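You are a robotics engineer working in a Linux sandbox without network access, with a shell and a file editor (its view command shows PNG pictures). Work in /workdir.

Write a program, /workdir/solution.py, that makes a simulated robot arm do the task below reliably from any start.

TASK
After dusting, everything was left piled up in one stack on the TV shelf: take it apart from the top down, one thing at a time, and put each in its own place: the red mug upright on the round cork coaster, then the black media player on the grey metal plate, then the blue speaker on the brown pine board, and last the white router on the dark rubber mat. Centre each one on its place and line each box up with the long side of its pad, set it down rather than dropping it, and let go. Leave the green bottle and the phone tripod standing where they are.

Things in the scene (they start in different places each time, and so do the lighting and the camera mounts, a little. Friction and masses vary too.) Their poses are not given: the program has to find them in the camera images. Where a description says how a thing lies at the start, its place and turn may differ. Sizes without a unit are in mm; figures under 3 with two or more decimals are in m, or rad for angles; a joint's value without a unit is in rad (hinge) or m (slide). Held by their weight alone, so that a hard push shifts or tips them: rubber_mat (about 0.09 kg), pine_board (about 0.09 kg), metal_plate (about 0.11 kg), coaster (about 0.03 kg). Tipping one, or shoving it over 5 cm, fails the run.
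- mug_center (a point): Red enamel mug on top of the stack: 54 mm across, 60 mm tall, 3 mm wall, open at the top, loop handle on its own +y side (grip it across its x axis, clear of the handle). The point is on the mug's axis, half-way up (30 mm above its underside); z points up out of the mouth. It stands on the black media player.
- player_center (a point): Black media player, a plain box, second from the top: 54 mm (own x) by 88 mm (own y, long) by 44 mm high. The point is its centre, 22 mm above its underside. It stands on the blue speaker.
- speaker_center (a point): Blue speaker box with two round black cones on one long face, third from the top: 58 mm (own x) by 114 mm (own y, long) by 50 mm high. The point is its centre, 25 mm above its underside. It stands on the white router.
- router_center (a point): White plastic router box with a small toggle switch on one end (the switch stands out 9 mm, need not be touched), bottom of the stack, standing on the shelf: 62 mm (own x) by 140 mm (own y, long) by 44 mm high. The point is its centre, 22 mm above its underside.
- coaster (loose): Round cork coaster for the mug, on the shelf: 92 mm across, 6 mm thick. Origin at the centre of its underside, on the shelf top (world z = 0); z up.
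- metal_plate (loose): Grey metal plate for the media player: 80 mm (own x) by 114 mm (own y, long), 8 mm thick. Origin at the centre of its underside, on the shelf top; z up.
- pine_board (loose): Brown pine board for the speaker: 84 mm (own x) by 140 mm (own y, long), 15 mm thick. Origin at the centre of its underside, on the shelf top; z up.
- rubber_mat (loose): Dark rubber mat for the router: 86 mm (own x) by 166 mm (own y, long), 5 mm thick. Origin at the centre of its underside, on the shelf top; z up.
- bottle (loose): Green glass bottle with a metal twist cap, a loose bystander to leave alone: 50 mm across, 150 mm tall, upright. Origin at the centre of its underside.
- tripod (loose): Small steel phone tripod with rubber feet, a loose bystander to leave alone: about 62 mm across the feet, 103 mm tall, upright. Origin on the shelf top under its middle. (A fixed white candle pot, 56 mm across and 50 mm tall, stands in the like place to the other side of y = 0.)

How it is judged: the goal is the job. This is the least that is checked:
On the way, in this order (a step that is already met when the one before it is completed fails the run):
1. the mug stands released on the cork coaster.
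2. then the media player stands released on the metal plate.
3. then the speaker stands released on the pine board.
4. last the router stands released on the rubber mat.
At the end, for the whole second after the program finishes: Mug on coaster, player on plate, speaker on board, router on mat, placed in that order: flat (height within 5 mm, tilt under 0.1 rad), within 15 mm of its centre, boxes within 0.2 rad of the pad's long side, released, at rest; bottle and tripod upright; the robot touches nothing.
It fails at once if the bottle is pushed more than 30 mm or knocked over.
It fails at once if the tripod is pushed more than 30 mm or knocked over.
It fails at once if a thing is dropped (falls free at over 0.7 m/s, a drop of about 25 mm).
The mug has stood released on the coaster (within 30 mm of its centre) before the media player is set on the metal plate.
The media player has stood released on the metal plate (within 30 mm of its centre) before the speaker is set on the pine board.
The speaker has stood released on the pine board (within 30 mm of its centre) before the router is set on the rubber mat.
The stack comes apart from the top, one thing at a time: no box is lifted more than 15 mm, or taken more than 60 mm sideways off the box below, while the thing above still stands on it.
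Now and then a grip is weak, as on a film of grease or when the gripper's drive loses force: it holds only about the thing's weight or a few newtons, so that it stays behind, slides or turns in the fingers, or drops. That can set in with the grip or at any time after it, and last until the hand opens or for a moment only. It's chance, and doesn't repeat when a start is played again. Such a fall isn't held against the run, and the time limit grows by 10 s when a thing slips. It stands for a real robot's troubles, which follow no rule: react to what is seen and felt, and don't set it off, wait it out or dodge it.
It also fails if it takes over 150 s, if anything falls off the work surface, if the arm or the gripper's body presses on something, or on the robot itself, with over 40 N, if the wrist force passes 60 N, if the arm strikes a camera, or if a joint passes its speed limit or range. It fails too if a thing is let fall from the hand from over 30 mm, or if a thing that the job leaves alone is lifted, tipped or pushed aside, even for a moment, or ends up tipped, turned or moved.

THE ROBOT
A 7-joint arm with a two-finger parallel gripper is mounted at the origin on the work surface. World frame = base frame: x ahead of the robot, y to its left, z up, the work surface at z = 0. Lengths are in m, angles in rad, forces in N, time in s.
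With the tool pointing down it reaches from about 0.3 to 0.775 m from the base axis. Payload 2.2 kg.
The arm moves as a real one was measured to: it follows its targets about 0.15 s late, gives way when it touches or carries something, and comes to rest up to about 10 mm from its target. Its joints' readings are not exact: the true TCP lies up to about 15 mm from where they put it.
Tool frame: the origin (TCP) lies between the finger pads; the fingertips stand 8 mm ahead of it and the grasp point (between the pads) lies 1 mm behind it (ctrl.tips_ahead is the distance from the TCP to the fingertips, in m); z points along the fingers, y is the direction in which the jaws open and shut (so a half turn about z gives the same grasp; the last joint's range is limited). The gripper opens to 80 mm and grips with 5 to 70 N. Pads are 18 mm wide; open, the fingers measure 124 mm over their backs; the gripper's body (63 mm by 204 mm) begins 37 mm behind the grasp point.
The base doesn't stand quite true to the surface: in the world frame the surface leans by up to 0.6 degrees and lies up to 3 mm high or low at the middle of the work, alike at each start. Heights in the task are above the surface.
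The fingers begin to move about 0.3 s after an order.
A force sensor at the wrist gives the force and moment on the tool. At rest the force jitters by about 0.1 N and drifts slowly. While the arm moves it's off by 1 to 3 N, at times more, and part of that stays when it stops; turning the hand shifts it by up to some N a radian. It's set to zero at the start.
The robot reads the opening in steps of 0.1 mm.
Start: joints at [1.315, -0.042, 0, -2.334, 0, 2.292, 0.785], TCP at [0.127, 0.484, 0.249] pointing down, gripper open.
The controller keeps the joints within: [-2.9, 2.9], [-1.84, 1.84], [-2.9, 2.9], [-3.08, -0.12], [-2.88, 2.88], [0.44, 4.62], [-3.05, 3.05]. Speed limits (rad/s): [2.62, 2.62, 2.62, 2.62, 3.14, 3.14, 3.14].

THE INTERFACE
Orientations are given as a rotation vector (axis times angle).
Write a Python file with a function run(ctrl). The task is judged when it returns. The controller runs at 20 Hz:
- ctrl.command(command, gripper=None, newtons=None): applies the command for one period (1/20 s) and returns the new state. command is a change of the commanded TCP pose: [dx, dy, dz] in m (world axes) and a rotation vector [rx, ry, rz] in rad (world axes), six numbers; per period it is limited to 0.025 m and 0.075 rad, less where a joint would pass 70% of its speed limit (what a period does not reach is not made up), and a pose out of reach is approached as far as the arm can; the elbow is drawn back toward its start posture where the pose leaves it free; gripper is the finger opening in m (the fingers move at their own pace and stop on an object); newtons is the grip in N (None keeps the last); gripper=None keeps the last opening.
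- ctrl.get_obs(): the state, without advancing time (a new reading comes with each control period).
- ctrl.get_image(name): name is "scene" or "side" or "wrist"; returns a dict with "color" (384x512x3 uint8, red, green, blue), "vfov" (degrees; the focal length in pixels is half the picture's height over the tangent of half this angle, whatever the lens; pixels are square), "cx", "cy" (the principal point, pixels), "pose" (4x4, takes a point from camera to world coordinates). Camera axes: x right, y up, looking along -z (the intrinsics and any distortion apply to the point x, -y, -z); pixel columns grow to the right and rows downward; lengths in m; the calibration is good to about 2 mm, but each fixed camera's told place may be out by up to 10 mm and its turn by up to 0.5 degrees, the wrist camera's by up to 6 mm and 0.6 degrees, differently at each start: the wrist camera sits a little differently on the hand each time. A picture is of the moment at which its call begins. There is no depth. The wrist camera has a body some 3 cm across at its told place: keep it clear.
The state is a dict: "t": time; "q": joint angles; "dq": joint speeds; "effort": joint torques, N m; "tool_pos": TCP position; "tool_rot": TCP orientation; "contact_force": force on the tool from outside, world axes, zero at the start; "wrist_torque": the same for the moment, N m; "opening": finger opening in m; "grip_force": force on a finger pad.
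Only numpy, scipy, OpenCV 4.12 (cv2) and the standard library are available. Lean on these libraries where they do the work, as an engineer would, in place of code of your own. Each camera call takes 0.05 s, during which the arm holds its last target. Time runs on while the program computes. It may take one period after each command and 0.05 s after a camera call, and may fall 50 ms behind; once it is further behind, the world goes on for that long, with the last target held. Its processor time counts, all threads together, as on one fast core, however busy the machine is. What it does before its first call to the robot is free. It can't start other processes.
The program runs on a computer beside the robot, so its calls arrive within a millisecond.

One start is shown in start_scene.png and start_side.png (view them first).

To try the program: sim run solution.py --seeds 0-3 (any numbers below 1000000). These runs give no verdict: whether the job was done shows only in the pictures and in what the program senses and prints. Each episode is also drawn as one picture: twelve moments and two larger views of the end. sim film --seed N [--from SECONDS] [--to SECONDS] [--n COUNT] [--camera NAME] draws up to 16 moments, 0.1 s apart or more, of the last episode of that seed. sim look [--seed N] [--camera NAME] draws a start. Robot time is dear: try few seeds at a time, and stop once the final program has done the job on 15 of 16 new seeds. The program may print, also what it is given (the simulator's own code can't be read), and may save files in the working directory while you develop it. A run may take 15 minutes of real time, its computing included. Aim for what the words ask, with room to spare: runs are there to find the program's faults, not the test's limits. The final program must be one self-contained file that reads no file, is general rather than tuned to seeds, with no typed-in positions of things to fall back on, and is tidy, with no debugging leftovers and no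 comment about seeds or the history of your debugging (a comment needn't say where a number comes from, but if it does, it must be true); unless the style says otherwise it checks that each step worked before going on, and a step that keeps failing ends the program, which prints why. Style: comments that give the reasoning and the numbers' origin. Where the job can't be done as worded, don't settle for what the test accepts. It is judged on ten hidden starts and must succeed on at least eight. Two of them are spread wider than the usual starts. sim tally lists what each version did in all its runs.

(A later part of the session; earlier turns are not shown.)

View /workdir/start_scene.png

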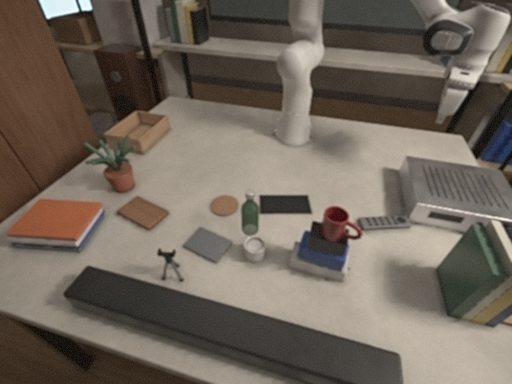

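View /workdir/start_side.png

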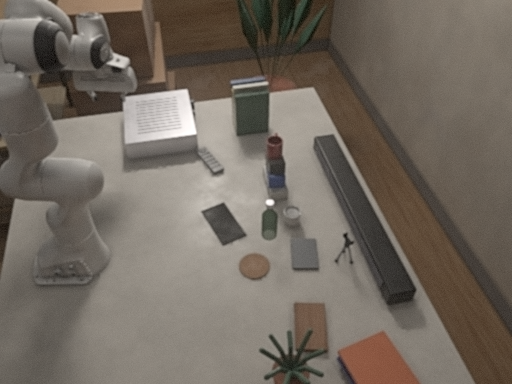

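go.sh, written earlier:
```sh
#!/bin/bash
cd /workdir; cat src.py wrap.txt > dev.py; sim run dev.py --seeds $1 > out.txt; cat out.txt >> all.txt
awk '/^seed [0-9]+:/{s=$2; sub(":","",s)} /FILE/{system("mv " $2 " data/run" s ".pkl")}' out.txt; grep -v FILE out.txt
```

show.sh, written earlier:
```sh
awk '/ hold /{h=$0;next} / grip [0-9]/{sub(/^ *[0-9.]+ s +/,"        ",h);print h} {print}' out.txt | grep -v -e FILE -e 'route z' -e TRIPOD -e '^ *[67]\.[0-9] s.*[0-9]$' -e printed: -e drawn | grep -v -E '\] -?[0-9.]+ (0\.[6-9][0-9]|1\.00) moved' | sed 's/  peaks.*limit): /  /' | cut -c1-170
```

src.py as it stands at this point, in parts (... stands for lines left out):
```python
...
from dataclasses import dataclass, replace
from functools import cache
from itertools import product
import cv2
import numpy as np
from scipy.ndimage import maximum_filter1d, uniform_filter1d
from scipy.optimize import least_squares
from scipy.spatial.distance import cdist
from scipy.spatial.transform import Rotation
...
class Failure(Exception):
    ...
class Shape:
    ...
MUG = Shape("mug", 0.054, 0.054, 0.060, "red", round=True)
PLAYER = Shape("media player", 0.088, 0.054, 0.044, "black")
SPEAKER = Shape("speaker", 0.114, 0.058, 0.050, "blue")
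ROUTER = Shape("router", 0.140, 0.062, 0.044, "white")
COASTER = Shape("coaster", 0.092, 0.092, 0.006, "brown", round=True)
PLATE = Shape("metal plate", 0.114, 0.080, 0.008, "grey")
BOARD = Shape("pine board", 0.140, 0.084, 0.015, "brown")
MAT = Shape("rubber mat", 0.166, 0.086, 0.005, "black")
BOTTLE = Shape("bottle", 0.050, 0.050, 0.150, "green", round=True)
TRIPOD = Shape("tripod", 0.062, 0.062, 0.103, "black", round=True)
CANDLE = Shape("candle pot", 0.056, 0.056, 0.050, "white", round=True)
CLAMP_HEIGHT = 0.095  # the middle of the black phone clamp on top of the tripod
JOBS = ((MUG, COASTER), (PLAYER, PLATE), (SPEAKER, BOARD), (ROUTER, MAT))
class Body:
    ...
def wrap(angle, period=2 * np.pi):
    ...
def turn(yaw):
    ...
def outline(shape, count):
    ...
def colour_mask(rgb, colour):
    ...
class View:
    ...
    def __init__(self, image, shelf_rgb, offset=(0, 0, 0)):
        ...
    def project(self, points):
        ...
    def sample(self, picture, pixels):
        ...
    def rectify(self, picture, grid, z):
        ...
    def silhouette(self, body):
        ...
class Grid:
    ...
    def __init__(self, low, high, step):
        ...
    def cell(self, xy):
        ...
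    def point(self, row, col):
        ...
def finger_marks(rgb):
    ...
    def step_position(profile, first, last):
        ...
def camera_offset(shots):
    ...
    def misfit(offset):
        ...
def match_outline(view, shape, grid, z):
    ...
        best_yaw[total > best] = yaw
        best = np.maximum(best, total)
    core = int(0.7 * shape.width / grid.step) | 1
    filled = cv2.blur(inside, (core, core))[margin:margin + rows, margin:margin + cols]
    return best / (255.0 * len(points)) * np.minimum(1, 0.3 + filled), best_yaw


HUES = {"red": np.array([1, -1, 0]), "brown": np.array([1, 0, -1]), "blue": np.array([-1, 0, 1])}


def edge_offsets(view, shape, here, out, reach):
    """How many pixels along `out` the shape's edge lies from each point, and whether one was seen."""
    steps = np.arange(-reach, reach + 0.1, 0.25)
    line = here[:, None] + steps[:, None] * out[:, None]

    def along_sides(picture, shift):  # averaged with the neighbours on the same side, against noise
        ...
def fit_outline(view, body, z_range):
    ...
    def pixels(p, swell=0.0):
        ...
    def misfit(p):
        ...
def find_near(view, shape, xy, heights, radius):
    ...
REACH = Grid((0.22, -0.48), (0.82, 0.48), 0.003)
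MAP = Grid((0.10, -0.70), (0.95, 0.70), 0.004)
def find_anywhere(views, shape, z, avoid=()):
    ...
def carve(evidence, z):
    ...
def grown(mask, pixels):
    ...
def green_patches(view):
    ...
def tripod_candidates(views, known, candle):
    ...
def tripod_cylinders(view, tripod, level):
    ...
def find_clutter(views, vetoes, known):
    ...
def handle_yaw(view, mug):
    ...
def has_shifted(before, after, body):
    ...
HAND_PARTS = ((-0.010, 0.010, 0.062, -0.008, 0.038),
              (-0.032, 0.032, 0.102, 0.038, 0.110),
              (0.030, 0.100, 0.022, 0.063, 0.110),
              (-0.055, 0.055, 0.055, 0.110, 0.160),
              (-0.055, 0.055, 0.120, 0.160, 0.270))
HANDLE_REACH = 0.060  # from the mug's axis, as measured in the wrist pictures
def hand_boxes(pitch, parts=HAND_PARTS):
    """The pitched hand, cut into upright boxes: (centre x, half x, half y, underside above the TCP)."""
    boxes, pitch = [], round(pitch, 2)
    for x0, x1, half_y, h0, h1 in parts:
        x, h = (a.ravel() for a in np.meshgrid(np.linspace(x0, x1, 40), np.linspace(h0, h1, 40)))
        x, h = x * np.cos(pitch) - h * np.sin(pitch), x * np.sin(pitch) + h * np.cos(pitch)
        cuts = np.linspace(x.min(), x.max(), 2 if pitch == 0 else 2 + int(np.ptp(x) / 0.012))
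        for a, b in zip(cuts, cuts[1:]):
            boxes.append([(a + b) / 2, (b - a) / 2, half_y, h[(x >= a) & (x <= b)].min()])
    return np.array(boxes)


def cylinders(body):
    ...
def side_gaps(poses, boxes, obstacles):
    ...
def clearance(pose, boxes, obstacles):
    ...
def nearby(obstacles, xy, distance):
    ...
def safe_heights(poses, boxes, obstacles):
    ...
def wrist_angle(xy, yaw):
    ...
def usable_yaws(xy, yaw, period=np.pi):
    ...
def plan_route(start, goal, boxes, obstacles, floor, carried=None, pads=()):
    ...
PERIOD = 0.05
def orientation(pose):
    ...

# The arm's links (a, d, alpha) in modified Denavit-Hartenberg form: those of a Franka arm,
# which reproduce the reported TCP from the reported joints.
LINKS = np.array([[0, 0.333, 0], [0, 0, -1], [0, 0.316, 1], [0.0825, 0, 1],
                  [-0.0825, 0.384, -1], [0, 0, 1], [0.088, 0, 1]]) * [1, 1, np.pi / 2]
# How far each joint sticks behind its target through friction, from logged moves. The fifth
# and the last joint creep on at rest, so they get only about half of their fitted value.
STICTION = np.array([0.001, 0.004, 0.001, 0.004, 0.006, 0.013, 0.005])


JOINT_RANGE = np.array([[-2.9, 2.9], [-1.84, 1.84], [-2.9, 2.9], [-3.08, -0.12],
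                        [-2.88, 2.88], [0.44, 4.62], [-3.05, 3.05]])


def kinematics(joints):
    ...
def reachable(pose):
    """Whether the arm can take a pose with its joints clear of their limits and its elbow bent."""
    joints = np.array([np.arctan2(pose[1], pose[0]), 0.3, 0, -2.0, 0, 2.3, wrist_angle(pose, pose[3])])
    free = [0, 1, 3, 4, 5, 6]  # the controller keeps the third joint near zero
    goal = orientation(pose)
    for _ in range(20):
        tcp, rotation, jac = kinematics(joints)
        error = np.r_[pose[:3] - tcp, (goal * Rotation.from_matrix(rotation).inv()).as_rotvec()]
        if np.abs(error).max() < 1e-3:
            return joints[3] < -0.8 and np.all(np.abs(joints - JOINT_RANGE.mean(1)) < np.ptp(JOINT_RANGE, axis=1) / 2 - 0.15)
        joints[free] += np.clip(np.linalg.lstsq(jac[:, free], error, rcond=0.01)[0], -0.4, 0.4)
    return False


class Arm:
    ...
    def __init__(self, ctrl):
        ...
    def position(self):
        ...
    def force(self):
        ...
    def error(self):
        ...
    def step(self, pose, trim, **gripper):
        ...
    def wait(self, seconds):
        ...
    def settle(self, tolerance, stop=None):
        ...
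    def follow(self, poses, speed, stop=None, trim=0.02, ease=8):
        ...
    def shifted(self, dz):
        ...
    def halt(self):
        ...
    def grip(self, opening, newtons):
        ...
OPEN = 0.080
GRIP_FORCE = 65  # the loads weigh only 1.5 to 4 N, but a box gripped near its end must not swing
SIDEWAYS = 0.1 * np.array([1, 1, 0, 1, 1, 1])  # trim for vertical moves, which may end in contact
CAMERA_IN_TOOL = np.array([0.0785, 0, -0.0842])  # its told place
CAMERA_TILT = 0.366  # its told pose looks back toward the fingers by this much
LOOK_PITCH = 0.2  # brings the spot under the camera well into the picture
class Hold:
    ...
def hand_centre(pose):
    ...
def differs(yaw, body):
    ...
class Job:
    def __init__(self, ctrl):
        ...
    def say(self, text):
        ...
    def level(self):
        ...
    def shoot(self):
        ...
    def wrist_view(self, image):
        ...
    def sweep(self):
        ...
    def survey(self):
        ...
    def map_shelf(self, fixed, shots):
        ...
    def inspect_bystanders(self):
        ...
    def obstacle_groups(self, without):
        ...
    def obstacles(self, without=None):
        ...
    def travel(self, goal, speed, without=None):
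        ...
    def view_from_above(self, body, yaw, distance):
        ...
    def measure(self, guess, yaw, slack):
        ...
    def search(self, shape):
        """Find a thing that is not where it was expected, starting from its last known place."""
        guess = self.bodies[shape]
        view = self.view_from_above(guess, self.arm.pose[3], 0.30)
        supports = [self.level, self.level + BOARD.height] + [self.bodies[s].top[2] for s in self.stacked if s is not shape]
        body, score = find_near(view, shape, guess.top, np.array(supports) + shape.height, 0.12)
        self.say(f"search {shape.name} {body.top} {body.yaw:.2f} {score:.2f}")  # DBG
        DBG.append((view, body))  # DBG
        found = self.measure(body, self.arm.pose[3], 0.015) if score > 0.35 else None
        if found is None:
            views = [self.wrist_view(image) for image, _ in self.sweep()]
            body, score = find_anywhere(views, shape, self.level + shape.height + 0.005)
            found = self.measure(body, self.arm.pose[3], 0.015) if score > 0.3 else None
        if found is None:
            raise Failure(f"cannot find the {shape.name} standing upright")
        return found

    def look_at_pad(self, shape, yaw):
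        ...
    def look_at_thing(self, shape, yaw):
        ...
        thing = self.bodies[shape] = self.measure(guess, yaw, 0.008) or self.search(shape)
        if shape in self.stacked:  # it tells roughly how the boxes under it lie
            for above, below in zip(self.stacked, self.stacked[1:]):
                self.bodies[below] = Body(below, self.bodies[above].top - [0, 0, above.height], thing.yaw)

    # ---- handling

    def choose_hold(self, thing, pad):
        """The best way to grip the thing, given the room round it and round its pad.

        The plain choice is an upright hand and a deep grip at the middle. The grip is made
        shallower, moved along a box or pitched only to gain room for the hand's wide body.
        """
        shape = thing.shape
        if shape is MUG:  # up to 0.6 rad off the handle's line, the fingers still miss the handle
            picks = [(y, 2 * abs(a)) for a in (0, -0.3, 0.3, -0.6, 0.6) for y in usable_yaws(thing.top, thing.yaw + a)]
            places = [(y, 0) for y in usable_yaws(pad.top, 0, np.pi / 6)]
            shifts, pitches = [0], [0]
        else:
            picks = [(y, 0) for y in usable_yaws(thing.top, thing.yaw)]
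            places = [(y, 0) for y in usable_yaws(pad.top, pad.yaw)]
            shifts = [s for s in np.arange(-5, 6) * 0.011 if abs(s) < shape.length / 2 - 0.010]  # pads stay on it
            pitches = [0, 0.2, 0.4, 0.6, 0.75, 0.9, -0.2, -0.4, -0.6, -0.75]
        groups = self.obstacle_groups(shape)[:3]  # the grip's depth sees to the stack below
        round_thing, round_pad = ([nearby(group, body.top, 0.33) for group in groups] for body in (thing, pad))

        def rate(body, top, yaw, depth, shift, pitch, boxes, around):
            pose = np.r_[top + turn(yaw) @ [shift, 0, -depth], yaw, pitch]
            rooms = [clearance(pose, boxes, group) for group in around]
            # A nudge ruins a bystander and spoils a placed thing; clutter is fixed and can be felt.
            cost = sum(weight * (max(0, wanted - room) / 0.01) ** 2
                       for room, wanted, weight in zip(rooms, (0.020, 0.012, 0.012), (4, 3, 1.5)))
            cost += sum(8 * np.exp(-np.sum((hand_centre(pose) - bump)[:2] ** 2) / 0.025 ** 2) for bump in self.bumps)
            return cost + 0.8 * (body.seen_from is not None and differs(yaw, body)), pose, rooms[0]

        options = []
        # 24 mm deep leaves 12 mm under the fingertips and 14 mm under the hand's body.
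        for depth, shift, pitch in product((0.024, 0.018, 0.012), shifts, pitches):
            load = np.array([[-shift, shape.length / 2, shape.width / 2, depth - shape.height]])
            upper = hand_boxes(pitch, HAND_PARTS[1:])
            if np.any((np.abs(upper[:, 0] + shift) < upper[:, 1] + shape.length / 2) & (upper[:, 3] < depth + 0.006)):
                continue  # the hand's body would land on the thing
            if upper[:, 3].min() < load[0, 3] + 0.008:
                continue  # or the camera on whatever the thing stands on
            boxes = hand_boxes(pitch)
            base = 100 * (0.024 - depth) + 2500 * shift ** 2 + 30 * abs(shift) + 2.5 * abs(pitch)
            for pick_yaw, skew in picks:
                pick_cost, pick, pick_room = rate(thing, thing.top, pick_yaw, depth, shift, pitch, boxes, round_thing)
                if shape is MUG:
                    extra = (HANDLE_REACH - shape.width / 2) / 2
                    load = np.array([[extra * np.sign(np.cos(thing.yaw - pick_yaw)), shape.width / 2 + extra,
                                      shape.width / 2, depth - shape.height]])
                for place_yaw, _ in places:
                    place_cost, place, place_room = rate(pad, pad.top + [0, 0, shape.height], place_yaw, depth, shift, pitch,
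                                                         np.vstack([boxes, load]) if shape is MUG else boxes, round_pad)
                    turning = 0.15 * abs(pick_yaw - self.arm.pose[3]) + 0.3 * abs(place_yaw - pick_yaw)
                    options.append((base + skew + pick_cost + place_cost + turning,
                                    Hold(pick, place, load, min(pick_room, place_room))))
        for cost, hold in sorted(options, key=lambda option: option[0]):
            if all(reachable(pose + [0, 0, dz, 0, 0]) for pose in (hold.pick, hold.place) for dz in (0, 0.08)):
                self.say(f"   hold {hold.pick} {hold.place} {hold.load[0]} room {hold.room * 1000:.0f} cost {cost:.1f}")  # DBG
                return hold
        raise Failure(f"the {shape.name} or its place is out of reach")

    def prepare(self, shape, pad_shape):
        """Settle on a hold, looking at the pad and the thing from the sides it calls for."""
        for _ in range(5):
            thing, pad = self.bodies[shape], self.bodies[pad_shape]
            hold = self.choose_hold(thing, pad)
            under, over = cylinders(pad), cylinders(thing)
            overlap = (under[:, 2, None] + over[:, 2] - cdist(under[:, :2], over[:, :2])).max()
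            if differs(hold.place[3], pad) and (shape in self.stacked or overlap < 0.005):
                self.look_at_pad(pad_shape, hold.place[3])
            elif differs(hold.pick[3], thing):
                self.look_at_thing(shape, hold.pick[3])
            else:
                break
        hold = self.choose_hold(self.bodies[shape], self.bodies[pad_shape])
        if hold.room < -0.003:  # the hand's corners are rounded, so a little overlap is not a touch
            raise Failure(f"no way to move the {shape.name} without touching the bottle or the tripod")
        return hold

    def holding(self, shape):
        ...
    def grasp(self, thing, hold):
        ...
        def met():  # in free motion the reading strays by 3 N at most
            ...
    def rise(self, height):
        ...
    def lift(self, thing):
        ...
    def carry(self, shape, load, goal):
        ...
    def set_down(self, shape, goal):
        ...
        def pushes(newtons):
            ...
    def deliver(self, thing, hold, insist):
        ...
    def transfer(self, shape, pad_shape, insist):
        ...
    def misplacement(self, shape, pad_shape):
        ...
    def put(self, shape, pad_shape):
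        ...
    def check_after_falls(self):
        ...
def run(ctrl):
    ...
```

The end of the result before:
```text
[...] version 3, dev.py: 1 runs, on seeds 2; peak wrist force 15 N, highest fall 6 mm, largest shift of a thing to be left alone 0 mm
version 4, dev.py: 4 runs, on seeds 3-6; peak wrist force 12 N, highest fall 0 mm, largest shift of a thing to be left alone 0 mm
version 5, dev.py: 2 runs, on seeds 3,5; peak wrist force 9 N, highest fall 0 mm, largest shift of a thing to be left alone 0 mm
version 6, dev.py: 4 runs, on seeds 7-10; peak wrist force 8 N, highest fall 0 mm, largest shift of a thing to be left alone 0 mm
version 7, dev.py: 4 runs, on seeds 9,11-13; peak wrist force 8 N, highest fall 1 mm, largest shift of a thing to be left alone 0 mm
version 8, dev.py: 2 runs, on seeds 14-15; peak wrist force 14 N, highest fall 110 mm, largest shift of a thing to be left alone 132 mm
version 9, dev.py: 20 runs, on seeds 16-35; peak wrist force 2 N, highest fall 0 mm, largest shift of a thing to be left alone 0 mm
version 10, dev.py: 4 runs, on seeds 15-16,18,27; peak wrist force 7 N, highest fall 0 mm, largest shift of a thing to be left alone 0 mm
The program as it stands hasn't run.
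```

```bash
cd /workdir && cat -n src.py | sed -n '800,878p;1096,1300p'
```

```bash
cd /workdir && cat out.txt | cut -c1-200 | sed -n 1,75p
```

```text
   800	
   801	    def survey(self):
   802	        """Find everything to within about 10 mm."""
   803	        fixed = [self.ctrl.get_image(name) for name in ("scene", "side")]
   804	        shots = self.sweep()
   805	        self.map_shelf(fixed, shots)
   806	        self.inspect_bystanders()
   807	
   808	    def map_shelf(self, fixed, shots):
   809	        self.shelf_rgb = np.median([image["color"][::4, ::4] for image, _ in shots], axis=(0, 1, 2))
   810	        self.offset, self.marks = camera_offset(shots)
   811	        views = [self.wrist_view(image) for image, _ in shots]
   812	        bodies = self.bodies
   813	        # The bottle is found by its base, which shows through the glass.
   814	        heights = {MUG: sum(thing.height for thing, _ in JOBS), BOTTLE: 0.003}
   815	        for shape in (MUG, MAT, BOARD, COASTER, PLATE, BOTTLE, CANDLE):
   816	            z = heights.get(shape, shape.height)
   817	            bodies[shape], score = find_anywhere(views, shape, z, avoid=bodies.values())
   818	            self.say(f"{shape.name} {bodies[shape].top} {score:.2f}")  # DBG
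   819	            if score < 0.3:
   820	                raise Failure(f"cannot find the {shape.name}")
   821	        bodies[BOTTLE].top[2] = BOTTLE.height
   822	        mug = bodies[MUG]
   823	        mug.yaw = handle_yaw(min(views, key=lambda view: abs(view.centre[1] - mug.top[1])), mug) or 0.0
   824	        # Until a box is uncovered, all that is known is that it lies under the mug.
   825	        for above, below in zip(self.stacked, self.stacked[1:]):
   826	            bodies[below] = Body(below, bodies[above].top - [0, 0, above.height], mug.yaw)
   827	
   828	        # The wrist views lie on one line, so they cannot bound a thing that runs along
   829	        # it. The fixed cameras can, but are too coarse to do more than rule places out.
   830	        vetoes = []
   831	        for image in fixed:
   832	            raw = View(image, (1, 1, 1))
   833	            view = View(image, np.median(raw.rectify(raw.rgb, REACH, 0), axis=(0, 1)))
   834	            vetoes.append((view, grown(view.rgb.min(2) < 0.7, 11), view.clear == 0, 0))
   835	        known = [replace(body, shape=replace(shape, width=shape.length, round=True)) if shape in self.stacked else body
   836	                 for shape, body in bodies.items()]
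   837	        self.tripods = tripod_candidates(views, known, bodies[CANDLE])
   838	        if not self.tripods:
   839	            raise Failure("cannot find the tripod")
   840	        self.clutter = np.vstack([find_clutter(views, vetoes, known), cylinders(bodies[CANDLE])])
   841	        # White on white is a weak match, so a close runner-up for the candle pot is avoided too.
   842	        rival, rival_score = find_anywhere(views, CANDLE, CANDLE.height, avoid=bodies.values())
   843	        if rival_score > score - 0.05:
   844	            self.clutter = np.vstack([self.clutter, cylinders(rival)])
   845	        self.bystanders = np.vstack([cylinders(body) for body in [bodies[BOTTLE]] + self.tripods])
   846	        self.say(f"clutter {len(self.clutter)}")  # DBG
   847	
   848	    def inspect_bystanders(self):
   849	        """The hand may have to pass within 10 mm of these two, so they get close looks as well."""
   850	        for tripod in self.tripods:
   851	            view = self.view_from_above(tripod, 0, 0.17)
   852	            legs = tripod_cylinders(view, tripod, self.level)
   853	            DBG.append((view, Body(TRIPOD, np.r_[tripod.top[:2] if legs is None else legs[-1, :2], 0.095])))  # DBG
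   854	            if legs is not None:
   855	                break
   856	        else:
   857	            raise Failure("cannot make out the tripod from close by")
   858	        bottle = self.bodies[BOTTLE]
   859	        # From above, the bottle's outline is that of its shoulder, about 90 mm up.
   860	        view = self.view_from_above(bottle, 0, 0.17)
   861	        shoulder, score = find_near(view, BOTTLE, bottle.top, np.linspace(0.07, 0.11, 5), 0.03)
   862	        DBG.append((view, shoulder))  # DBG
   863	        self.say(f"tripod {legs[[0, -1]].ravel()} {(legs[-1, :2] - tripod.top[:2]) * 1000} bottle {shoulder.top} {score:.2f} {(shoulder.top - bottle.top) * 1000}")  # DBG
   864	        if score < 0.4:
   865	            raise Failure("cannot make out the bottle from close by")
   866	        # Above 115 mm there is only its neck and cap, 24 mm across in the pictures.
   867	        self.bystanders = np.vstack([[*shoulder.top[:2], BOTTLE.width / 2, 0.115],
   868	                                     [*shoulder.top[:2], 0.014, BOTTLE.height], legs])
   869	
   870	    def obstacle_groups(self, without):
   871	        """The bystanders, the things that have been moved (but one), the clutter and the stack."""
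   872	        lift = [0, 0, 0, self.level]
   873	        moved = [cylinders(self.bodies[s]) for s, _ in JOBS if s is not without and s not in self.stacked]
   874	        stack = [[*self.bodies[s].top[:2], s.length / 2 + 0.015, self.bodies[s].top[2]]
   875	                 for s in self.stacked if s is not without]
   876	        return (self.bystanders + lift, np.vstack(moved + [np.empty((0, 4))]),
   877	                self.clutter + lift, np.reshape(stack, (-1, 4)))
   878	
  1096	    def carry(self, shape, load, goal):
  1097	        """Bring the load over a pose; returns whether it is still in the hand."""
  1098	        arm = self.arm
  1099	        pads = np.vstack([cylinders(self.bodies[pad]) for _, pad in JOBS])
  1100	        boxes = np.vstack([hand_boxes(goal[4]), load])
  1101	        for gap in (0.02, 0.07, 0.14):  # above the thickest pad; higher only after meeting something
  1102	            floor = self.level + BOARD.height + gap - load[0, 3]
  1103	            route = plan_route(arm.pose, goal, boxes, self.obstacles(shape), floor, load, pads)
  1104	            self.say(f"route z {route[::3, 2]}")  # DBG
  1105	            free = arm.force
  1106	            if arm.follow(route, 0.22, stop=lambda: not self.holding(shape) or np.linalg.norm(arm.force - free) > 11):
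  1107	                arm.settle(0.003)
  1108	                return self.holding(shape)
  1109	            if not self.holding(shape):
  1110	                return False
  1111	            self.say(f"the {shape.name} met something on its way")
  1112	            arm.halt()
  1113	        raise Failure(f"cannot find a free way for the {shape.name}")
  1114	
  1115	    def set_down(self, shape, goal):
  1116	        """Lower the load until its weight is felt to go; returns whether it stands at the height expected."""
  1117	        arm = self.arm
  1118	        free = arm.wait(0.15)
  1119	
  1120	        def pushes(newtons):
  1121	            return lambda: arm.force[2] - free[2] > newtons or not self.holding(shape)
  1122	
  1123	        # Heights are good to about 6 mm: the last 12 are taken slowly, and 20 more are allowed.
  1124	        arm.follow([goal + [0, 0, 0.012, 0, 0], goal - [0, 0, 0.020, 0, 0]], [0.08, 0.02],
  1125	                   stop=pushes(3.5), trim=SIDEWAYS)
  1126	        self.say(f"touch at {(arm.position - goal[:3]) * 1000} F {arm.force - free}")  # DBG
  1127	        if self.holding(shape) and arm.position[2] - goal[2] > 0.008:
  1128	            # It has slid or turned in the fingers. Let go now and it might topple,
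  1129	            # so it is pressed flat through the lightest grip.
  1130	            self.say(f"the {shape.name} touched down early; seating it")
  1131	            arm.halt()
  1132	            arm.grip(0, 5)
  1133	            arm.follow([goal - [0, 0, 0.004, 0, 0]], 0.02, stop=pushes(18), trim=SIDEWAYS)
  1134	            arm.wait(0.2)
  1135	            self.say(f"seated at {(arm.position - goal[:3]) * 1000} F {arm.force - free}")  # DBG
  1136	        return not self.holding(shape) or arm.position[2] - goal[2] < 0.015
  1137	
  1138	    def deliver(self, thing, hold, insist):
  1139	        """Take a gripped thing to its pad, or else back; returns the hand pose it was left at, if known."""
  1140	        arm, shape = self.arm, thing.shape
  1141	        firm = self.lift(thing)
  1142	        if not self.holding(shape):
  1143	            self.say(f"the {shape.name} stayed behind")
  1144	            return hold.pick
  1145	        if not firm and not insist:
  1146	            self.say(f"the grip on the {shape.name} is weak; putting it back to grip it anew")
  1147	            self.set_down(shape, hold.pick)
  1148	            return hold.pick
  1149	        for goal in (hold.place, hold.pick):
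  1150	            if not self.carry(shape, hold.load, goal):
  1151	                break
  1152	            if self.set_down(shape, goal):
  1153	                return goal
  1154	            self.say(f"something keeps the hand from setting the {shape.name} down")
  1155	            self.bumps.append(hand_centre(goal))
  1156	            arm.grip(0, GRIP_FORCE)
  1157	            self.rise(0.03)
  1158	        else:
  1159	            raise Failure(f"cannot set the {shape.name} down")
  1160	        self.say(f"the {shape.name} slipped out of the fingers")
  1161	        return None
  1162	
  1163	    def transfer(self, shape, pad_shape, insist):
  1164	        """One try at moving a thing to its pad. It ends with a look at where the thing is."""
  1165	        arm = self.arm
  1166	        hold = self.prepare(shape, pad_shape)
  1167	        thing = self.bodies[shape]
  1168	        if shape in self.stacked:
  1169	            self.stacked.remove(shape)
  1170	        left_at = self.deliver(thing, hold, insist) if self.grasp(thing, hold) else hold.pick
  1171	        yaw = thing.yaw + arm.pose[3] - hold.pick[3]
  1172	        if left_at is None:
  1173	            self.bodies[shape] = Body(shape, np.r_[arm.position[:2], self.level + shape.height], yaw)
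  1174	            self.falls.append((shape, arm.position))
  1175	        elif left_at is hold.place:
  1176	            self.bodies[shape] = Body(shape, self.bodies[pad_shape].top + [0, 0, shape.height], yaw)
  1177	        arm.grip(OPEN, GRIP_FORCE)
  1178	        self.rise(0.045)
  1179	        if left_at is None:
  1180	            self.bodies[shape] = self.search(shape)
  1181	            self.bodies[pad_shape].seen_from = None  # the fall may have moved it
  1182	        else:
  1183	            self.look_at_thing(shape, arm.pose[3])
  1184	
  1185	    def misplacement(self, shape, pad_shape):
  1186	        thing, pad = self.bodies[shape], self.bodies[pad_shape]
  1187	        return np.linalg.norm((thing.top - pad.top)[:2]), 0 if shape.round else abs(wrap(thing.yaw - pad.yaw, np.pi))
  1188	
  1189	    def put(self, shape, pad_shape):
  1190	        """Put a thing on its pad, trying again until a look shows that it is there."""
  1191	        for tries in range(6):
  1192	            off, askew = self.misplacement(shape, pad_shape)
  1193	            # Half of what the task allows; more once time is too short for another try.
  1194	            share = 0.5 if self.arm.state["t"] < 120 else 0.8
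  1195	            if off < share * 0.015 and askew < share * 0.2:
  1196	                self.say(f"the {shape.name} is on the {pad_shape.name}, {off * 1000:.1f} mm and {askew:.3f} rad off")
  1197	                return
  1198	            if tries < 5:
  1199	                self.transfer(shape, pad_shape, insist=tries >= 2)
  1200	        raise Failure(f"the {shape.name} is still not on the {pad_shape.name} after five tries")
  1201	
  1202	    def check_after_falls(self):
  1203	        """Look again at whatever had been placed close to where a later thing fell."""
  1204	        order = [shape for shape, _ in JOBS]
  1205	        for index, (shape, pad_shape) in enumerate(JOBS):
  1206	            if any(order.index(fallen) > index and np.linalg.norm((spot - self.bodies[shape].top)[:2]) < 0.16
  1207	                   for fallen, spot in self.falls):
  1208	                self.look_at_thing(shape, self.bodies[shape].seen_from)
  1209	                self.put(shape, pad_shape)
  1210	
  1211	
  1212	def run(ctrl):
  1213	    job = Job(ctrl)
  1214	    try:
  1215	        job.survey()
  1216	        for shape, pad_shape in JOBS:
  1217	            job.put(shape, pad_shape)
  1218	        job.check_after_falls()
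  1219	        job.say("done")
  1220	    except Failure as failure:
  1221	        job.say(f"giving up: {failure}")
```

```text
seed 15: ran (75.12 s, 2.72 s of it while the program computed)
  peaks (forces smoothed over 0.04 s; joint_speed as a share of its limit): {'wrist_N': 4.33, 'joint_speed': 0.65}
  printed:
       6.9 s  mug [0.532 0.138 0.198] 0.94
       6.9 s  rubber mat [0.703 0.15  0.005] 1.00
       6.9 s  pine board [ 0.679 -0.186  0.015] 0.94
       6.9 s  coaster [ 0.535 -0.225  0.006] 0.98
       6.9 s  metal plate [ 0.565 -0.039  0.008] 0.97
       6.9 s  bottle [ 0.472 -0.057  0.003] 0.94
       6.9 s  candle pot [0.583 0.258 0.05 ] 0.88
       TRIPOD [(array([ 0.672, -0.012]), np.int32(21)), (array([ 0.679, -0.042]), np.int32(12)), (array([0.362, 0.472]), np.int32(2))]
       6.9 s  clutter 391
      11.8 s  tripod [ 0.682 -0.037  0.01   0.103  0.678 -0.022  0.033  0.035] [  6.802 -10.123] bottle [ 0.474 -0.049  0.088] 0.62 [  2.146   8.265 -61.956]
      11.8 s     hold [0.532 0.138 0.174 0.209 0.   ] [ 0.535 -0.225  0.042  0.     0.   ] [-0.017  0.043  0.027 -0.036] room 55 cost 0.1
      14.1 s  coaster [ 0.547 -0.214  0.008] 0.00 0.96 moved [11.898 11.011  1.625] from 0.22
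      14.1 s     hold [0.532 0.138 0.174 0.209 0.   ] [ 0.547 -0.214  0.044  0.     0.   ] [-0.017  0.043  0.027 -0.036] room 50 cost 0.1
      15.9 s  mug [0.53  0.144 0.2  ] 0.00 0.99 moved [-2.329  5.7    0.202] from 0.17
      15.9 s     hold [0.53  0.144 0.176 0.29  0.   ] [ 0.547 -0.214  0.044  0.524  0.   ] [-0.017  0.043  0.027 -0.036] room 52 cost 0.1
      15.9 s     hold [0.53  0.144 0.176 0.29  0.   ] [ 0.547 -0.214  0.044  0.524  0.   ] [-0.017  0.043  0.027 -0.036] room 52 cost 0.1
      20.4 s  grip 0.0522 64.9 err [-0.116  0.444 -1.2  ]
       STILL 74 1.0
      21.7 s  route z [0.224 0.201 0.155 0.121 0.114 0.114 0.114 0.139 0.076]
      27.6 s  touch at [-0.147  0.222  2.553] F [-2.955  0.467  6.859]
      30.9 s  mug [ 0.546 -0.214  0.067] 0.00 0.89 moved [-0.942  0.018 -0.338] from 0.17
      30.9 s  the mug is on the coaster, 0.9 mm and 0.000 rad off
      30.9 s     hold [0.498 0.134 0.122 0.29  0.75 ] [ 0.573 -0.071  0.034  1.815  0.75 ] [ 0.033  0.044  0.027 -0.026] room 5 cost 16.1
      33.7 s  metal plate [ 0.576 -0.031  0.009] 1.82 0.86 moved [11.396  7.662 -0.427] from 0.23
      33.7 s     hold [ 0.561  0.153  0.128  0.29  -0.75 ] [ 0.568  0.001  0.041  1.817 -0.75 ] [-0.033  0.044  0.027 -0.032] room 2 cost 19.8
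      36.8 s  media player [0.531 0.147 0.134] 0.55 0.71 moved [ 1.159  3.419 -5.34 ] from 0.17
      36.8 s     hold [ 0.559  0.164  0.122  0.553 -0.75 ] [ 0.568  0.001  0.041  1.817 -0.75 ] [-0.033  0.044  0.027 -0.032] room 2 cost 19.5
      36.8 s     hold [ 0.559  0.164  0.122  0.553 -0.75 ] [ 0.568  0.001  0.041  1.817 -0.75 ] [-0.033  0.044  0.027 -0.032] room 2 cost 19.5
      41.1 s  grip 0.0538 64.5 err [-1.835 -0.353  0.96 ]
       STILL 25 1.0
      42.4 s  route z [0.17  0.15  0.147 0.147 0.147 0.147 0.147 0.165 0.186]
      47.9 s  touch at [ 1.023 -0.465 -4.636] F [-1.161  0.78   3.518]
      53.2 s  media player [ 0.577 -0.04   0.052] 1.85 0.83 moved [ 0.506 -8.949 -1.393] from 0.18
      53.2 s     hold [ 0.586 -0.072  0.04  -1.289 -0.75 ] [ 0.568  0.001  0.041  1.817 -0.75 ] [-0.033  0.044  0.027 -0.032] room -1 cost 38.4
      57.6 s  media player [ 0.58  -0.035  0.052] 1.87 0.60 moved [ 2.772  5.78  -0.009] from 0.23
      57.6 s     hold [ 0.589 -0.066  0.04   1.867  0.9  ] [ 0.584 -0.063  0.041  1.817  0.9  ] [ 0.033  0.044  0.027 -0.032] room 1 cost 44.6
      61.5 s  media player [ 0.577 -0.041  0.051] 1.86 0.87 moved [-2.806 -6.588 -1.02 ] from 0.18
      61.5 s     hold [ 0.586 -0.073  0.039 -1.286 -0.75 ] [ 0.568  0.001  0.041  1.817 -0.75 ] [-0.033  0.044  0.027 -0.032] room -0 cost 37.6
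      65.6 s  media player [ 0.579 -0.035  0.052] 1.85 0.62 moved [2.191 6.25  1.582] from 0.23
      65.6 s     hold [ 0.588 -0.067  0.04   1.847  0.9  ] [ 0.584 -0.063  0.041  1.817  0.9  ] [ 0.033  0.044  0.027 -0.032] room 2 cost 43.6
      69.4 s  media player [ 0.577 -0.041  0.051] 1.85 0.91 moved [-2.202 -6.053 -1.658] from 0.18
      69.4 s     hold [ 0.586 -0.073  0.039 -1.288 -0.75 ] [ 0.568  0.001  0.041  1.817 -0.75 ] [-0.033  0.044  0.027 -0.032] room -0 cost 37.6
      73.5 s  media player [ 0.579 -0.035  0.052] 1.84 0.69 moved [1.912 5.463 1.032] from 0.23
      73.5 s     hold [ 0.587 -0.067  0.04  -1.306 -0.75 ] [ 0.568  0.001  0.041  1.817 -0.75 ] [-0.033  0.044  0.027 -0.032] room -3 cost 41.3
      73.5 s  giving up: no way to move the media player without touching the bottle or the tripod
    least room 0.5 mm at 49.3 s
    FILE data/r_216623888.pkl
seed 16: ran (114.07 s, 3.82 s of it while the program computed)
  peaks (forces smoothed over 0.04 s; joint_speed as a share of its limit): {'wrist_N': 4.81, 'joint_speed': 0.71}
  printed:
       6.9 s  mug [0.49  0.057 0.198] 0.85
       6.9 s  rubber mat [0.634 0.327 0.005] 0.99
       6.9 s  pine board [ 0.721 -0.045  0.015] 0.98
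       6.9 s  coaster [ 0.526 -0.159  0.006] 0.98
       6.9 s  metal plate [ 0.619 -0.27   0.008] 0.90
       6.9 s  bottle [ 0.451 -0.027  0.003] 0.83
       6.9 s  candle pot [0.682 0.12  0.05 ] 0.87
       TRIPOD [(array([ 0.638, -0.141]), np.int32(38)), (array([0.554, 0.02 ]), np.int32(2)), (array([0.455, 0.301]), np.int32(4))]
       6.9 s  clutter 441
      12.8 s  tripod [ 0.643 -0.141  0.009  0.103  0.637 -0.126  0.033  0.035] [-0.707 14.146] bottle [ 0.455 -0.011  0.089] 0.60 [  3.803  16.187 -60.892]
      12.8 s     hold [ 0.49   0.057  0.174 -0.011  0.   ] [ 0.526 -0.159  0.042 -0.524  0.   ] [ 0.017  0.043  0.027 -0.036] room 20 cost 0.2
      14.0 s  coaster [ 0.535 -0.144  0.007] 0.00 0.98 moved [ 9.279 15.113  1.42 ] from 0.27
      14.0 s     hold [0.49  0.057 0.174 3.131 0.   ] [ 0.535 -0.144  0.043 -0.524  0.   ] [-0.017  0.043  0.027 -0.036] room 18 cost 1.7
      18.7 s  mug [0.492 0.063 0.198] 0.00 0.97 moved [ 1.908  5.813 -1.834] from 0.17
      18.7 s     hold [0.492 0.063 0.174 3.073 0.   ] [ 0.535 -0.144  0.043 -0.524  0.   ] [-0.017  0.043  0.027 -0.036] room 19 cost 1.2
      18.7 s     hold [0.492 0.063 0.174 3.073 0.   ] [ 0.535 -0.144  0.043 -0.524  0.   ] [-0.017  0.043  0.027 -0.036] room 19 cost 1.2
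      22.6 s  grip 0.0522 64.9 err [ 0.11  -0.564  0.898]
       STILL 73 0.958904109589041
      23.8 s  route z [0.222 0.212 0.194 0.158 0.13  0.113 0.12  0.138 0.091]
      29.8 s  touch at [ 0.125  0.368 -0.591] F [-3.1    0.835  7.056]
      32.7 s  mug [ 0.535 -0.142  0.067] 0.00 0.91 moved [ 0.176  2.33  -0.043] from 0.17
      32.7 s  the mug is on the coaster, 2.3 mm and 0.000 rad off
```

```bash
cd /workdir && python3 - <<'E'
s=open('src.py').read()
def rep(a,b):
    global s
    assert s.count(a)==1,(a,s.count(a))
    s=s.replace(a,b)
rep('''    def choose_hold(self, thing, pad):
        """The best way to grip the thing, given the room round it and round its pad.

        The plain choice is an upright hand and a deep grip at the middle. The grip is made
        shallower, moved along a box or pitched only to gain room for the hand's wide body.
        """''','''    def choose_hold(self, thing, pad, new_look_cost):
        """The best way to grip the thing, given the room round it and round its pad.

        The plain choice is an upright hand and a deep grip at the middle. The grip is made
        shallower, moved along a box or pitched only to gain room for the hand's wide body.
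        The weights are set by judgement: 10 mm too little room by a bystander costs 4,
        about as much as a grip 33 mm off the middle.
        """''')
rep("return cost + 0.8 * (body.seen_from is not None and differs(yaw, body)), pose, rooms[0]",
    "return cost + new_look_cost * (body.seen_from is not None and differs(yaw, body)), pose, rooms[0]")
rep('''        for _ in range(5):
            thing, pad = self.bodies[shape], self.bodies[pad_shape]
            hold = self.choose_hold(thing, pad)
''','''        for looks in range(6):
            thing, pad = self.bodies[shape], self.bodies[pad_shape]
            # Each side sees things a few mm apart, so changing sides gets dearer, or it might never end.
            hold = self.choose_hold(thing, pad, new_look_cost=0.8 + 0.3 * looks ** 3)
''')
rep('''                break
        hold = self.choose_hold(self.bodies[shape], self.bodies[pad_shape])
        if hold.room''','''                break
        else:
            raise Failure(f"cannot settle on a way to hold the {shape.name}")
        if hold.room''')
rep('''            base = 100 * (0.024 - depth) + 2500 * shift ** 2 + 30 * abs(shift) + 2.5 * abs(pitch)
''','''            base = 100 * (0.024 - depth) + 2500 * shift ** 2 + 30 * abs(shift) + 2.5 * abs(pitch)
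            base += 1.5 * (shape.length / 2 - abs(shift) < 0.016)  # held by its very end, a box may swing
''')
rep('''        """One try at moving a thing to its pad. It ends with a look at where the thing is."""''',
    '''        """One try at moving a thing to its pad, ending with a look at it. Returns the room the hand had."""''')
rep('''            self.look_at_thing(shape, arm.pose[3])

''','''            self.look_at_thing(shape, arm.pose[3])
        return hold.room

''')
rep('''        for tries in range(6):
            off, askew = self.misplacement(shape, pad_shape)
            # Half of what the task allows; more once time is too short for another try.
            share = 0.5 if self.arm.state["t"] < 120 else 0.8
''','''        room = np.inf
        for tries in range(6):
            off, askew = self.misplacement(shape, pad_shape)
            # Half of the 15 mm and 0.2 rad that the task allows. A little more is let pass if
            # another try would risk the time limit (some 25 s a thing) or a touch on a bystander.
            late = self.arm.state["t"] > 120 - 25 * len(self.stacked)
            share = 0.8 if late or room < 0.010 else 0.5
''')
rep("                self.transfer(shape, pad_shape, insist=tries >= 2)","                room = self.transfer(shape, pad_shape, insist=tries >= 2)")
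# tidy
rep('''HUES = {"red": np.array([1, -1, 0]), "brown": np.array([1, 0, -1]), "blue": np.array([-1, 0, 1])}
''','''# For each strong colour, the mix of red, green and blue that sets it off from the shelf.
HUES = {"red": np.array([1, -1, 0]), "brown": np.array([1, 0, -1]), "blue": np.array([-1, 0, 1])}
''')
rep('''STICTION = np.array([0.001, 0.004, 0.001, 0.004, 0.006, 0.013, 0.005])


''','''STICTION = np.array([0.001, 0.004, 0.001, 0.004, 0.006, 0.013, 0.005])
''')
rep('''            return joints[3] < -0.8 and np.all(np.abs(joints - JOINT_RANGE.mean(1)) < np.ptp(JOINT_RANGE, axis=1) / 2 - 0.15)
''','''            inside = (joints > JOINT_RANGE[:, 0] + 0.15) & (joints < JOINT_RANGE[:, 1] - 0.15)
            return inside.all() and joints[3] < -0.8
''')
rep('''            places = [(y, 0) for y in usable_yaws(pad.top, 0, np.pi / 6)]''','''            places = usable_yaws(pad.top, 0, np.pi / 6)''')
rep('''            places = [(y, 0) for y in usable_yaws(pad.top, pad.yaw)]''','''            places = usable_yaws(pad.top, pad.yaw)''')
rep('''            for pick_yaw, skew in picks:''','''            for pick_yaw, skew_cost in picks:''')
rep('''                for place_yaw, _ in places:
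                    place_cost, place, place_room = rate(pad, pad.top + [0, 0, shape.height], place_yaw, depth, shift, pitch,
                                                         np.vstack([boxes, load]) if shape is MUG else boxes, round_pad)
''','''                laden = np.vstack([boxes, load]) if shape is MUG else boxes  # a box stays within its pad
                for place_yaw in places:
                    place_cost, place, place_room = rate(pad, pad.top + [0, 0, shape.height], place_yaw,
                                                         depth, shift, pitch, laden, round_pad)
''')
rep("base + skew + pick_cost","base + skew_cost + pick_cost")
rep('''        for cost, hold in sorted(options, key=lambda option: option[0]):''','''        for _, hold in sorted(options, key=lambda option: option[0]):''')
rep(" cost {cost:.1f}"," cost {_:.1f}")
rep('''        bodies = self.bodies
        # The bottle''','''        bodies, scores = self.bodies, {}
        # The bottle''')
rep('''            bodies[shape], score = find_anywhere(views, shape, z, avoid=bodies.values())
            self.say(f"{shape.name} {bodies[shape].top} {score:.2f}")  # DBG
            if score < 0.3:''','''            bodies[shape], scores[shape] = find_anywhere(views, shape, z, avoid=bodies.values())
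            self.say(f"{shape.name} {bodies[shape].top} {scores[shape]:.2f}")  # DBG
            if scores[shape] < 0.3:''')
rep("if rival_score > score - 0.05:","if rival_score > scores[CANDLE] - 0.05:")
rep('''        supports = [self.level, self.level + BOARD.height] + [self.bodies[s].top[2] for s in self.stacked if s is not shape]
''','''        supports = [self.level, self.level + BOARD.height]
        supports += [self.bodies[s].top[2] for s in self.stacked if s is not shape]
''')
rep('''    boxes, pitch = [], round(pitch, 2)
''','''    boxes, pitch = [], round(pitch, 2)  # so that a hand all but upright counts as upright
''')
open('src.py','w').write(s)
E
cat > mk.sh <<'E'
grep -v '# DBG$' src.py > solution.py
E
bash mk.sh; awk 'length>120{print FILENAME": "FNR": "length}' solution.py; python3 -m pyflakes solution.py; wc -l solution.py; ./go.sh 15,25 >/dev/null; bash show.sh
```

```text
1216 solution.py
seed 15: ran (87.92 s, 2.72 s of it while the program computed)
  {'wrist_N': 6.52, 'joint_speed': 0.64}
      11.8 s  tripod [ 0.682 -0.037  0.01   0.103  0.678 -0.022  0.033  0.035] [  6.79  -10.134] bottle [ 0.474 -0.049  0.088] 0.63 [  2.151   8.266 -61.974]
        hold [0.53  0.144 0.176 0.291 0.   ] [ 0.547 -0.214  0.044  0.524  0.   ] [-0.017  0.043  0.027 -0.036] room 52 cost 0.1
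      20.4 s  grip 0.0522 64.9 err [-0.113  0.443 -1.203]
       STILL 76 1.0
      27.6 s  touch at [-0.185  0.19   2.422] F [-3.309  1.772  8.525]
      31.2 s  the mug is on the coaster, 0.9 mm and 0.000 rad off
        hold [ 0.559  0.164  0.122  0.552 -0.75 ] [ 0.568  0.001  0.041  1.816 -0.75 ] [-0.033  0.044  0.027 -0.032] room 3 cost 20.9
      41.3 s  grip 0.0538 64.5 err [-1.771 -0.348  1.005]
       STILL 25 1.0
      48.0 s  touch at [ 1.009 -0.47  -4.451] F [-0.723  0.82   3.698]
      53.3 s  the media player is on the metal plate, 9.0 mm and 0.039 rad off
        hold [0.533 0.148 0.067 0.474 0.   ] [ 0.681 -0.187  0.044  1.786  0.   ] [-0.     0.057  0.029 -0.026] room 37 cost 0.4
      61.0 s  grip 0.0577 64.9 err [-0.133  0.462 -0.216]
       STILL 80 1.0
      67.3 s  touch at [ 0.516 -0.277  0.31 ] F [-0.926  0.663  3.701]
      70.6 s  the speaker is on the pine board, 3.2 mm and 0.002 rad off
        hold [0.536 0.15  0.017 0.409 0.   ] [0.698 0.149 0.03  1.482 0.   ] [-0.     0.07   0.031 -0.02 ] room 79 cost 0.3
      78.1 s  grip 0.0616 64.9 err [-0.09   0.188 -0.108]
       STILL 18 1.0
      83.6 s  touch at [ 0.118  0.042 -2.332] F [-1.972  0.045  3.672]
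      86.4 s  the router is on the rubber mat, 0.2 mm and 0.007 rad off
      86.4 s  done
    least room 0.5 mm at 49.4 s
seed 25: ran (89.6 s, 2.95 s of it while the program computed)
  {'wrist_N': 5.35, 'joint_speed': 0.6}
      14.9 s  tripod [ 0.697 -0.148  0.01   0.103  0.696 -0.132  0.033  0.035] [-1.235  3.771] bottle [ 0.288 -0.071  0.083] 0.73 [ -7.109   4.317 -66.744]
        hold [0.568 0.098 0.175 2.263 0.   ] [ 0.496 -0.183  0.042  2.094  0.   ] [-0.017  0.043  0.027 -0.036] room 81 cost 0.1
      22.3 s  grip 0.0522 64.9 err [0.085 0.45  0.976]
       STILL 79 1.0
      28.6 s  touch at [ 0.562 -0.273 -1.337] F [-1.251  0.404  4.47 ]
      31.8 s  the mug is on the coaster, 4.3 mm and 0.000 rad off
        hold [0.568 0.101 0.113 2.745 0.   ] [0.649 0.272 0.03  1.605 0.   ] [-0.     0.044  0.027 -0.02 ] room 174 cost 0.4
      40.5 s  grip 0.0537 65.0 err [ 0.218 -0.496 -0.924]
       STILL 40 0.975
      46.2 s  touch at [-0.053  0.57   2.027] F [-1.28  -0.746  4.27 ]
      49.4 s  the media player is on the metal plate, 1.2 mm and 0.003 rad off
        hold [0.571 0.098 0.067 2.822 0.   ] [ 0.648 -0.299  0.044  1.828  0.   ] [-0.     0.057  0.029 -0.026] room 63 cost 0.3
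      60.2 s  grip 0.0577 65.0 err [-0.638 -0.581 -0.969]
       STILL 92 0.9565217391304348
      66.9 s  touch at [ 0.75  -0.131 -1.025] F [-0.895  0.334  4.03 ]
      70.2 s  the speaker is on the pine board, 2.4 mm and 0.003 rad off
        hold [0.573 0.099 0.019 2.785 0.   ] [0.422 0.054 0.024 1.755 0.   ] [-0.     0.07   0.031 -0.02 ] room 53 cost 0.3
      79.1 s  grip 0.0616 65.0 err [-0.496 -0.48  -0.867]
       STILL 83 0.8795180722891566
      84.7 s  touch at [-0.028  0.02  -1.471] F [-2.087 -0.659  5.575]
      88.0 s  the router is on the rubber mat, 1.7 mm and 0.011 rad off
      88.0 s  done
    least room 23.1 mm at 50.8 s
2 run
```

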